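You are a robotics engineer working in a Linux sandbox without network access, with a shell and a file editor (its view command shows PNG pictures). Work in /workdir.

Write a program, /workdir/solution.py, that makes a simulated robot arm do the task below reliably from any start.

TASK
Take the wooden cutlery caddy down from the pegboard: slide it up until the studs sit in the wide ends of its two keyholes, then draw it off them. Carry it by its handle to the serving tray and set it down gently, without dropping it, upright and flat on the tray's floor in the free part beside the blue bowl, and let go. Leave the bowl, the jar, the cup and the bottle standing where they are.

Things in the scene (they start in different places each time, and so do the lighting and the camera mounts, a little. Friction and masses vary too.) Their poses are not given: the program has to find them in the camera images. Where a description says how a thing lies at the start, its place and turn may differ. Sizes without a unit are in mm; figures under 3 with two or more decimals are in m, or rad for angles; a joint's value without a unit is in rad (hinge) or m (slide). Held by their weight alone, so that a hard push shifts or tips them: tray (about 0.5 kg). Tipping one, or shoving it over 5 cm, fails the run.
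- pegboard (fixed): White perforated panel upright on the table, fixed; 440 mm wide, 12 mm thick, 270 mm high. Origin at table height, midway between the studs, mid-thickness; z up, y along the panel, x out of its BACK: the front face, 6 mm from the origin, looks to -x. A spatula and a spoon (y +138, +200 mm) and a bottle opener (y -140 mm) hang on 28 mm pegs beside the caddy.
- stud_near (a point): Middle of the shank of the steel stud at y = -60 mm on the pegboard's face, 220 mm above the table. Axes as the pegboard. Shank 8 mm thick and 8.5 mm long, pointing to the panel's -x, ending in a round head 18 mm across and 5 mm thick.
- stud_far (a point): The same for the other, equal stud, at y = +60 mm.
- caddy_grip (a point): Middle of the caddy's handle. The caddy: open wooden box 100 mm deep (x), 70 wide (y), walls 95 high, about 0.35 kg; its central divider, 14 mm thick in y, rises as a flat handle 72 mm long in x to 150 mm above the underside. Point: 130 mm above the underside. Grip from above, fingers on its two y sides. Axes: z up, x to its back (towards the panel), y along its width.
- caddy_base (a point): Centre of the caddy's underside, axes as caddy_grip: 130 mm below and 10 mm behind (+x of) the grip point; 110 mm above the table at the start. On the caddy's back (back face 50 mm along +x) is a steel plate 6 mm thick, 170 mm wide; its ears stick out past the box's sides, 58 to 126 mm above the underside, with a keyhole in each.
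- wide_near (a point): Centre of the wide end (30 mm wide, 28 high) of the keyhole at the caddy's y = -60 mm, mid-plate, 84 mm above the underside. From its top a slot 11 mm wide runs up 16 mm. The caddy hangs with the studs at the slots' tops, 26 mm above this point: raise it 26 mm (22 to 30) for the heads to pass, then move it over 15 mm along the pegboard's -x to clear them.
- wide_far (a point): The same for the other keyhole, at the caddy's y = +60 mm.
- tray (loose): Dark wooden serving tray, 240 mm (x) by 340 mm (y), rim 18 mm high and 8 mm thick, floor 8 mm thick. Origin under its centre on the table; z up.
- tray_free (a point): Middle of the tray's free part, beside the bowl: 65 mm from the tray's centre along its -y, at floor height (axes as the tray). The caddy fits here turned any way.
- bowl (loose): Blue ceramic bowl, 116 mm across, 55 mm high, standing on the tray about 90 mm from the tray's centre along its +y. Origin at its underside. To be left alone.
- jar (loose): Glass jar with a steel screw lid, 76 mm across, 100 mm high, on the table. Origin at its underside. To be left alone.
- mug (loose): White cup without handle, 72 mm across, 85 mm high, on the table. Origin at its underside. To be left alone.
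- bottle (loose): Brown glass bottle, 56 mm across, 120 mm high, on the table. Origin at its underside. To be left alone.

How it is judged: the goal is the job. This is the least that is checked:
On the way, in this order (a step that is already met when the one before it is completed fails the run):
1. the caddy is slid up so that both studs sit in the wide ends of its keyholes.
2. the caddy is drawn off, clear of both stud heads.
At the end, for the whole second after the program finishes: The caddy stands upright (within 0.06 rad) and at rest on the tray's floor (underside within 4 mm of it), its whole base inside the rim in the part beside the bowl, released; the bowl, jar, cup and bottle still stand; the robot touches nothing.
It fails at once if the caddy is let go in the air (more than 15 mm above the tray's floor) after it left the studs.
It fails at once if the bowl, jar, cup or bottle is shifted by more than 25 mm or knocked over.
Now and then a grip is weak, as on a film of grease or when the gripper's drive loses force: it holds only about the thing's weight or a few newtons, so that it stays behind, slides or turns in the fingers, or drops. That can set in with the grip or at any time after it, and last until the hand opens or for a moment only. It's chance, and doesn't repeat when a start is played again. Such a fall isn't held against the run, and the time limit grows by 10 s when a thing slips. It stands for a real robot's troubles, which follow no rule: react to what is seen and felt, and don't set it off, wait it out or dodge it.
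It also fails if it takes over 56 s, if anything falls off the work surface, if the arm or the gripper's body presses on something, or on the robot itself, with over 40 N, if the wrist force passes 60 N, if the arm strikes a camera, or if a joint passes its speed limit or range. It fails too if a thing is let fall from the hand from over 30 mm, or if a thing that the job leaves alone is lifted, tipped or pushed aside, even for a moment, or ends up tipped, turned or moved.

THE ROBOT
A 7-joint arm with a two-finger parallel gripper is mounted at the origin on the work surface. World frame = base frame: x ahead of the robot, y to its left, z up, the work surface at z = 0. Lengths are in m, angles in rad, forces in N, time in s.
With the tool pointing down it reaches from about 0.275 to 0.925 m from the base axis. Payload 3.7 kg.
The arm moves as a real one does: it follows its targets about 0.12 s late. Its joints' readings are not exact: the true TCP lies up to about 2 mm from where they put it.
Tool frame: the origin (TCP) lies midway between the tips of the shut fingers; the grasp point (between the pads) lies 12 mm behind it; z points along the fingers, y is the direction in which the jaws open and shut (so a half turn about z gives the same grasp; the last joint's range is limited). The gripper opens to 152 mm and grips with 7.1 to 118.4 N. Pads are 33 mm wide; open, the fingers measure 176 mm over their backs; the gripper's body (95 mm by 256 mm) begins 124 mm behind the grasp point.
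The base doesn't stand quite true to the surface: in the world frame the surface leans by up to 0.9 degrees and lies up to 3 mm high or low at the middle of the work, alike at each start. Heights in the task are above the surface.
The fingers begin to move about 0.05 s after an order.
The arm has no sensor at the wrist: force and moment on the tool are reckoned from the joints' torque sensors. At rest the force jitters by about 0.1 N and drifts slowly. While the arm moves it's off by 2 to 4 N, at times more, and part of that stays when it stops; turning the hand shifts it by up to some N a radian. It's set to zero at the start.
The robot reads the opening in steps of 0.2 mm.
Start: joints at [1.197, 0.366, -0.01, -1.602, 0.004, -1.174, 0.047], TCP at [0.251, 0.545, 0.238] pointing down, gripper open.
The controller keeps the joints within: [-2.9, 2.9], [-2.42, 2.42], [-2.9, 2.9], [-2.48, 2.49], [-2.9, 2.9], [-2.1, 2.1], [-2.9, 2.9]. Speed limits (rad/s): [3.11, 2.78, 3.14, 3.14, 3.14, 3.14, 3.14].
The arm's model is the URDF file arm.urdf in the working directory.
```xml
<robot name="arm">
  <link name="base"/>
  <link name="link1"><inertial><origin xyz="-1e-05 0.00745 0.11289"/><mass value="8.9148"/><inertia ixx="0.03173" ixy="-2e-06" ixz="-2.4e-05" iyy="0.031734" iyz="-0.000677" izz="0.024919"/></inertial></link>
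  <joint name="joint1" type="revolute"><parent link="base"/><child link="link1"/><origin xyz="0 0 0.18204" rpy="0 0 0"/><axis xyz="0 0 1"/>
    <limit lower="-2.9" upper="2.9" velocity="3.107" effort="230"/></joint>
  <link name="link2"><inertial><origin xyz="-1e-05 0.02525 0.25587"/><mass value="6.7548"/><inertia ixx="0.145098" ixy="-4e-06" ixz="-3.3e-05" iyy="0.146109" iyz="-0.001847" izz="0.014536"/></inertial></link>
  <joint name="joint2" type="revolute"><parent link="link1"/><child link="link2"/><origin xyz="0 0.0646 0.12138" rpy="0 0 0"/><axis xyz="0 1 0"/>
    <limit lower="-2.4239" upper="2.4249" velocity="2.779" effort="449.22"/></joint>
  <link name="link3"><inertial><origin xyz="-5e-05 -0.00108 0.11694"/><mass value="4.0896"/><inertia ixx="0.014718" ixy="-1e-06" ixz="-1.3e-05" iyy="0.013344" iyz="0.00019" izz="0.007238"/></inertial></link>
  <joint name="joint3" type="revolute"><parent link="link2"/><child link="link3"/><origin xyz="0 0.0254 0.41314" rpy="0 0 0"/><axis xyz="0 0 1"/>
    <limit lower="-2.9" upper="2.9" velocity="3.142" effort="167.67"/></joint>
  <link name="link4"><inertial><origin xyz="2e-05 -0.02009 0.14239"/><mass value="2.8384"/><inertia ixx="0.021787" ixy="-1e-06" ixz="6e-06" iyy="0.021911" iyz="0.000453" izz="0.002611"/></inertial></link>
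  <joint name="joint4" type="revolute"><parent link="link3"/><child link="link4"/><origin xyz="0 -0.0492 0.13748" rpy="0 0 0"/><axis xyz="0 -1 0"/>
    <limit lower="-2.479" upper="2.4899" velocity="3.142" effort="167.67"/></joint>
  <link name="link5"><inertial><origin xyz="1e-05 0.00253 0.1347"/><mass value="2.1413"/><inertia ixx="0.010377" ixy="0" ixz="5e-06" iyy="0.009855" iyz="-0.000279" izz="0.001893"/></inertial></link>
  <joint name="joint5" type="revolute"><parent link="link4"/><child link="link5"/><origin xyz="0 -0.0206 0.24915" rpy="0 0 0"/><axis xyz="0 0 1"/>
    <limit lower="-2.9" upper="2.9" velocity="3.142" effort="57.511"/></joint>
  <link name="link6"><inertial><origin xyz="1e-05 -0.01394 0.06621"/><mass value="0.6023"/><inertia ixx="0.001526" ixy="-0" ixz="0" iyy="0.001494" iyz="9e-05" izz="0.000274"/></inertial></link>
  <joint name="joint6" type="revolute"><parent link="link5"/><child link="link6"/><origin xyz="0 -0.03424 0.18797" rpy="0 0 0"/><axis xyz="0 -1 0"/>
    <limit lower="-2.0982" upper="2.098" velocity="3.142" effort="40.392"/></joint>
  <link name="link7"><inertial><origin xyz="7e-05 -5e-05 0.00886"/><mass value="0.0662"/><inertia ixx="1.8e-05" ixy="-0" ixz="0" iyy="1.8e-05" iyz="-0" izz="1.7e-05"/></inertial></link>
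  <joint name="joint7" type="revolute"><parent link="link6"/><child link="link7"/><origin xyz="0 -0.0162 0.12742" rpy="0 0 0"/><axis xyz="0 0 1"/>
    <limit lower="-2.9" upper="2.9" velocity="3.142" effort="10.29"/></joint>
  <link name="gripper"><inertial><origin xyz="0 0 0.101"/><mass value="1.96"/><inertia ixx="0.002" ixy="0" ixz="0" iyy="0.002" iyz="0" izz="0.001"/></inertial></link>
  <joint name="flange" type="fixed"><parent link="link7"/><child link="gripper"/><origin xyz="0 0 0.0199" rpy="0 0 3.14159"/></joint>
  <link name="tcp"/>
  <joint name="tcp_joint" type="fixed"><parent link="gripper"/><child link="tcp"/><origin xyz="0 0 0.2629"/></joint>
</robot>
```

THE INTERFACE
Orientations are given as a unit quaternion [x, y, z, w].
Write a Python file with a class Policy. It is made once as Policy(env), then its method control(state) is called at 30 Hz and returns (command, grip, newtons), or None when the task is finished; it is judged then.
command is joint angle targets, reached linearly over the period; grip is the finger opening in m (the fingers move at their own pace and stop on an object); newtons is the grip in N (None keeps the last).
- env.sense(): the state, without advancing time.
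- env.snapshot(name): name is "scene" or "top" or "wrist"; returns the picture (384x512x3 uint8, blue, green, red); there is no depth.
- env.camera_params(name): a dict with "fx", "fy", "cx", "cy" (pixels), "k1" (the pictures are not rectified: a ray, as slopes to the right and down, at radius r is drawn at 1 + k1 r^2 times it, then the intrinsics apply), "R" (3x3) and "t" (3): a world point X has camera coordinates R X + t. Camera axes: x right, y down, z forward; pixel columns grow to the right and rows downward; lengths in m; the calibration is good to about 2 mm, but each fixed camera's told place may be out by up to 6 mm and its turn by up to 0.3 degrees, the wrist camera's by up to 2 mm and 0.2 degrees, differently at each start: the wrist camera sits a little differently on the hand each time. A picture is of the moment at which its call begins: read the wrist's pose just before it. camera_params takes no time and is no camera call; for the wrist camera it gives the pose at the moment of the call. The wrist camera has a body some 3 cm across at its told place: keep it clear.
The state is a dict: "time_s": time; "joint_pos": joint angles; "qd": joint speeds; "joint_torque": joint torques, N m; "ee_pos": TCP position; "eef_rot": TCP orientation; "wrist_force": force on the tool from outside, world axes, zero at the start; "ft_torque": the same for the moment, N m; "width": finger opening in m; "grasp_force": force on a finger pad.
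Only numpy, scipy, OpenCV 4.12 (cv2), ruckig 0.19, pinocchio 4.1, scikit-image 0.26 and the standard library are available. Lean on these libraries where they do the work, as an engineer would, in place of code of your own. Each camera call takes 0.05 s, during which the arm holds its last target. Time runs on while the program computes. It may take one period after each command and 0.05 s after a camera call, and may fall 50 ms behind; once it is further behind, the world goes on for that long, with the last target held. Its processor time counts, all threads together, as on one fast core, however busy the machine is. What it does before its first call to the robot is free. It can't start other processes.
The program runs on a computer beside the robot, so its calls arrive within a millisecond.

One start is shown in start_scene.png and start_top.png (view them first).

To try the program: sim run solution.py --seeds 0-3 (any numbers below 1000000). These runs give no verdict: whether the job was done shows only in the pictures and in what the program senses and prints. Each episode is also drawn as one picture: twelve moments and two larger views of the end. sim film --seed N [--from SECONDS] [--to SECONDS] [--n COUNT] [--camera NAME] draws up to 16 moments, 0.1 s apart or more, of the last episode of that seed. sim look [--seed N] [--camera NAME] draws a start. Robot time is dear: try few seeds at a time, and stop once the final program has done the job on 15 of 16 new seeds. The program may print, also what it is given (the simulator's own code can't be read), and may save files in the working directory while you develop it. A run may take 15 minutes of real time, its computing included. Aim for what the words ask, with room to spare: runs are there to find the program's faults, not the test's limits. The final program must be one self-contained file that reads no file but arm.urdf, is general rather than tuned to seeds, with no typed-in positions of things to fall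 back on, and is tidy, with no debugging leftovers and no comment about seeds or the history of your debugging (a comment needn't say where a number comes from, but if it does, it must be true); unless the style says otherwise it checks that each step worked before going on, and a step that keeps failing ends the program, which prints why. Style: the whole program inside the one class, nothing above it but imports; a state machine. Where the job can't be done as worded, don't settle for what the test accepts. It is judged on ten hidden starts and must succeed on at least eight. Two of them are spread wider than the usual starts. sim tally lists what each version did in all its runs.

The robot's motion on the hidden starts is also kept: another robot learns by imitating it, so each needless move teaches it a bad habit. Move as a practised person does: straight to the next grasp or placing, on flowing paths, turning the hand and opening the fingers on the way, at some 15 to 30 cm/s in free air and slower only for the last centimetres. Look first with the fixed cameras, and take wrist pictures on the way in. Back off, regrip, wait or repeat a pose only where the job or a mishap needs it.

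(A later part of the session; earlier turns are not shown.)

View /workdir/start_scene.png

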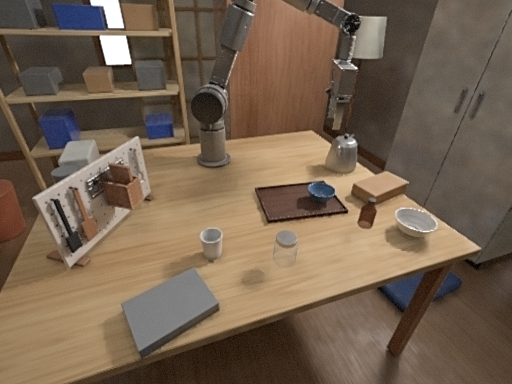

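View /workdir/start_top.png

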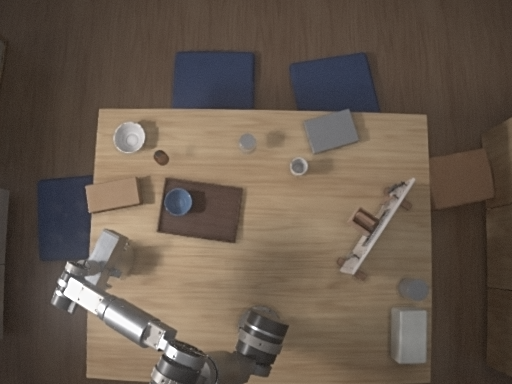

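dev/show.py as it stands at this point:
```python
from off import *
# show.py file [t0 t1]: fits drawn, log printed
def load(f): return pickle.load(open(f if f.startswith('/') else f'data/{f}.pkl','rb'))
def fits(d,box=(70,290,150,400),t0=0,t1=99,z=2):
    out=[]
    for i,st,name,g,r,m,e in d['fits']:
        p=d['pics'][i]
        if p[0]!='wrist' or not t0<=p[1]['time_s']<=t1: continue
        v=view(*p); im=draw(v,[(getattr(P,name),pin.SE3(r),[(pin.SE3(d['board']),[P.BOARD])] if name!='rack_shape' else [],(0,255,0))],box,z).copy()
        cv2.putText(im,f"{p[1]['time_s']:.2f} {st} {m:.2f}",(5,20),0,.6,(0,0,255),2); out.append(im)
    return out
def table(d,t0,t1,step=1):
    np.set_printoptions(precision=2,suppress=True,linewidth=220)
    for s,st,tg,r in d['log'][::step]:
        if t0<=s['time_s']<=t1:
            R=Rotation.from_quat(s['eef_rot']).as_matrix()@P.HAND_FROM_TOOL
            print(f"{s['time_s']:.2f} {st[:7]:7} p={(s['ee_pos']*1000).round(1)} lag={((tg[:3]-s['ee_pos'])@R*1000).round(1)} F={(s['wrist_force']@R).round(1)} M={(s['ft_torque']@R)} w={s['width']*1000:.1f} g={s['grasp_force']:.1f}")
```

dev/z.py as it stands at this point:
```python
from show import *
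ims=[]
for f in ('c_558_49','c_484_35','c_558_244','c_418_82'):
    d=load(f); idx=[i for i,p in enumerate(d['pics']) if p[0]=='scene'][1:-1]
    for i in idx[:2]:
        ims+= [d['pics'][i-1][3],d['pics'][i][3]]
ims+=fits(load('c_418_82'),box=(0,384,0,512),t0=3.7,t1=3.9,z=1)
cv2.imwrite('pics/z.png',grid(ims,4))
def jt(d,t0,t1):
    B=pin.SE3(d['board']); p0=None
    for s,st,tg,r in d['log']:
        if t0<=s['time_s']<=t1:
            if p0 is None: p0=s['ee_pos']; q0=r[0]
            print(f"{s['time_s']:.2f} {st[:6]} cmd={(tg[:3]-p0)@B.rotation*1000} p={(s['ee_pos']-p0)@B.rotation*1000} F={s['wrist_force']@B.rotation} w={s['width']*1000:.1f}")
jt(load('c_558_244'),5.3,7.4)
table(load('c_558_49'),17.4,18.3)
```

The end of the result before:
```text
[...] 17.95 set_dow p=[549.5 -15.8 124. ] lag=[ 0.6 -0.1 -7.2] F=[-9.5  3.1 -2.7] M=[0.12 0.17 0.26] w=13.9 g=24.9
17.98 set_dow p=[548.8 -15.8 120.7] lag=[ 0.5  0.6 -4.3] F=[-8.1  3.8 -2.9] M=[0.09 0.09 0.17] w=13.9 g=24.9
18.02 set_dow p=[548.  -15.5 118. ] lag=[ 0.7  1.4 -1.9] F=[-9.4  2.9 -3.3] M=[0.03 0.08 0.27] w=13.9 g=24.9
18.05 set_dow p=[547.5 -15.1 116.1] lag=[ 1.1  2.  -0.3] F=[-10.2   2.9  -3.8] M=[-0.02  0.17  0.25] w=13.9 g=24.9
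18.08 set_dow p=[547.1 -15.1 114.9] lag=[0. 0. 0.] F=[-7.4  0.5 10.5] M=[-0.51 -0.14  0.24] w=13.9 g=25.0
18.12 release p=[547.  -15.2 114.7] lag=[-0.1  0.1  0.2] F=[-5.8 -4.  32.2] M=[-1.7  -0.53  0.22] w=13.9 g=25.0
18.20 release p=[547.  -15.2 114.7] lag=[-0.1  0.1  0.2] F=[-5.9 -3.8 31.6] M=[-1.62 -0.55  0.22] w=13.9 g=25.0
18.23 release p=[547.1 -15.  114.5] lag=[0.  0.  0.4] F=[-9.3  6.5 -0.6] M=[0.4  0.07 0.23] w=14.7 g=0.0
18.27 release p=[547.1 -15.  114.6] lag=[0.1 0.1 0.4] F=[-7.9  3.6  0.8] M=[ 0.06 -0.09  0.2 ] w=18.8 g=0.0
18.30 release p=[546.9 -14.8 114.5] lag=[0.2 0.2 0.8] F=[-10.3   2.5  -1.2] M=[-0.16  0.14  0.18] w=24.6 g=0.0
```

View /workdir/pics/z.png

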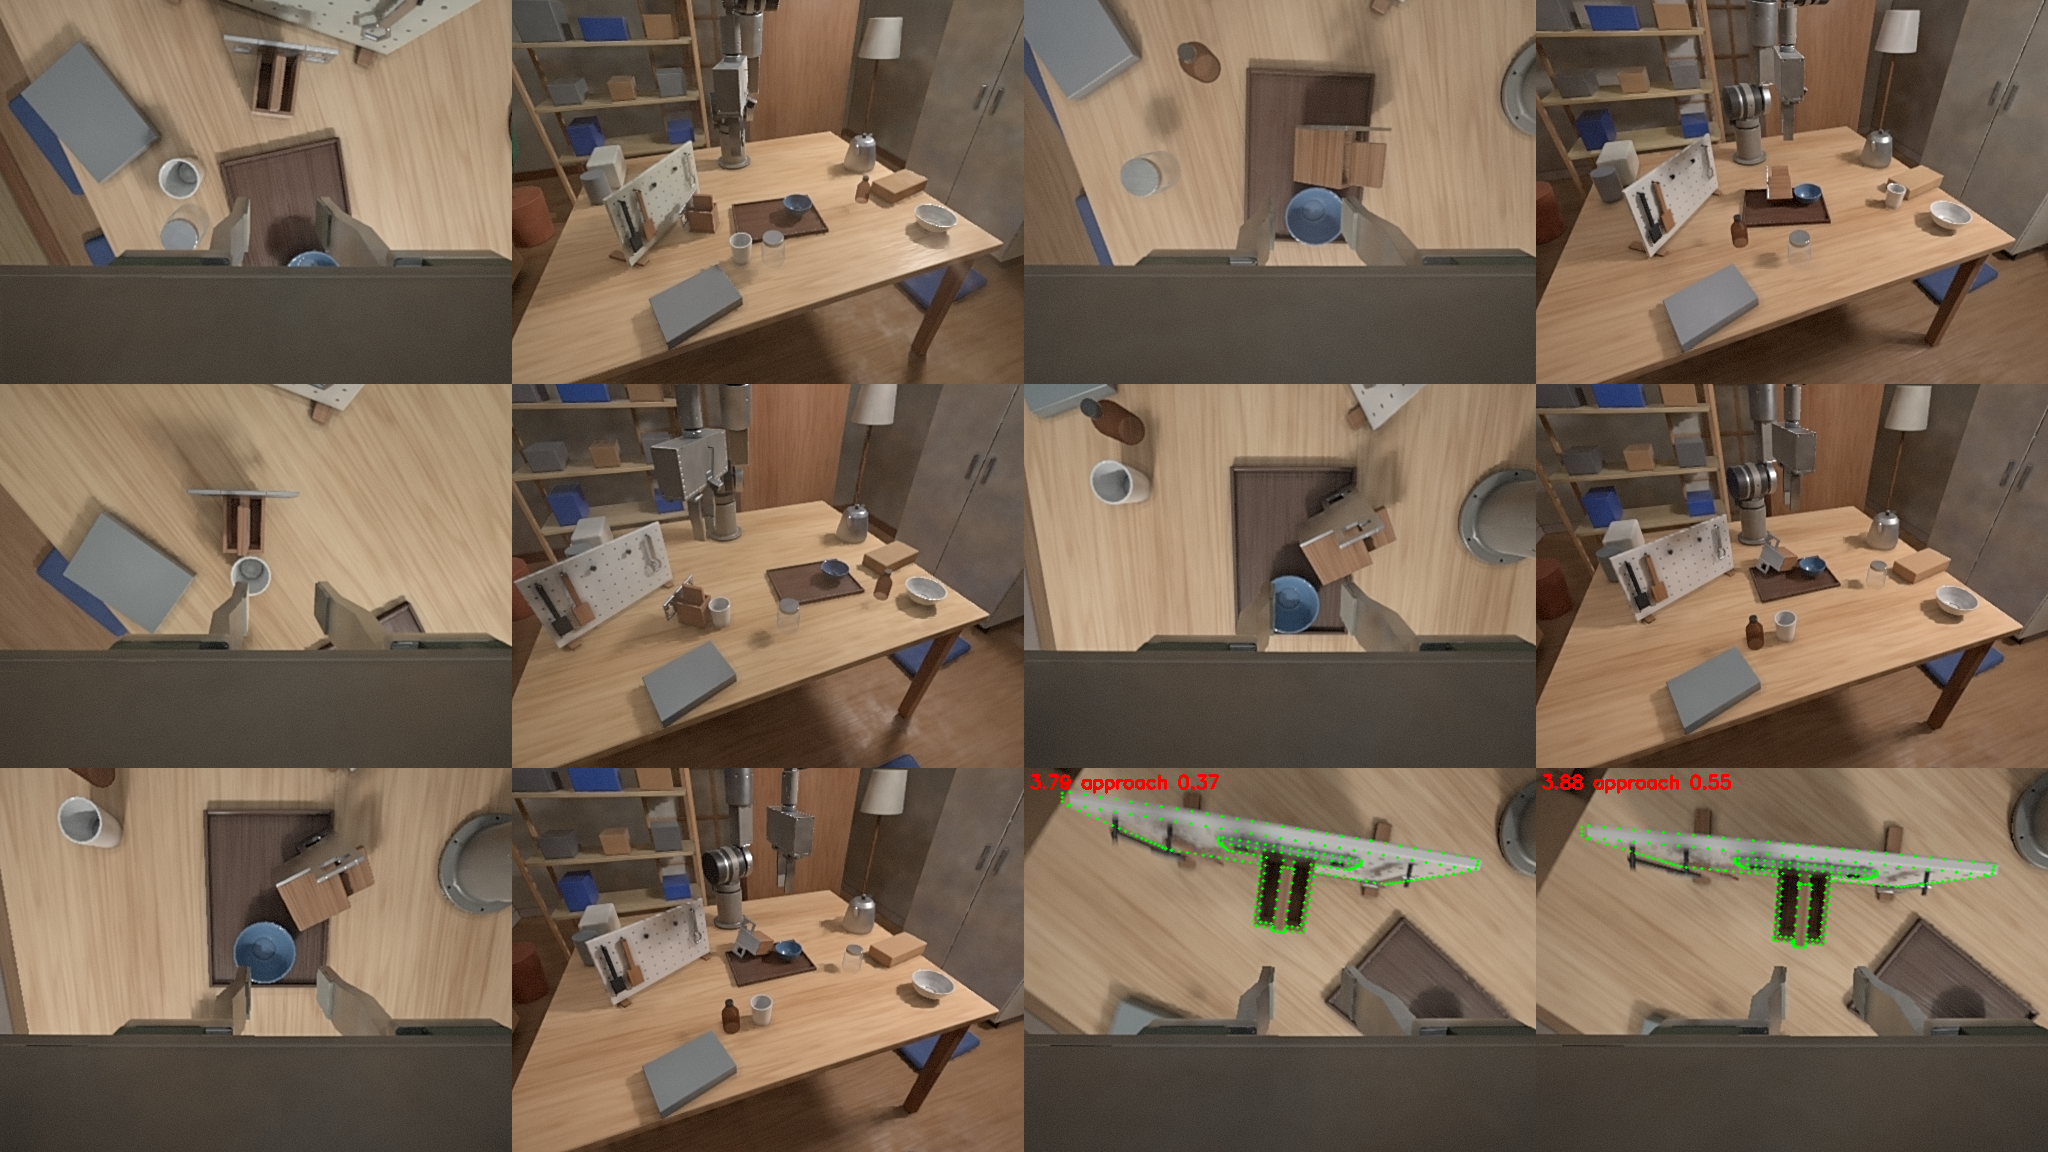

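```bash
cd /workdir; cat > dev/z.py <<'E'
from show import *
ims=[]
for f in ('c_558_49','c_484_35','c_558_244','c_418_82'):
    d=load(f); i=[i for i,p in enumerate(d['pics']) if p[0]=='scene'][1]
    im=d['pics'][i-1][3][:270]; L=np.log(cv2.GaussianBlur(im,(0,0),1.5).astype(np.float32)+3)
    rg=L[...,2]-L[...,1]; rb=L[...,2]-L[...,0]
    s0=np.log(cv2.GaussianBlur(d['pics'][1][3],(0,0),.8)+10.); s1=np.log(cv2.GaussianBlur(d['pics'][i][3],(0,0),.8)+10.); df=s1-s0
    cm=lambda a:cv2.applyColorMap(np.clip(a*255,0,255).astype(np.uint8),cv2.COLORMAP_TURBO)
    ims+=[im,cm(rg/.5),cm(rb/1.),np.clip(128+df[80:350]*200,0,255).astype(np.uint8)]
cv2.imwrite('pics/z.png',grid(ims,4))
E
python dev/z.py
```

View /workdir/pics/z.png

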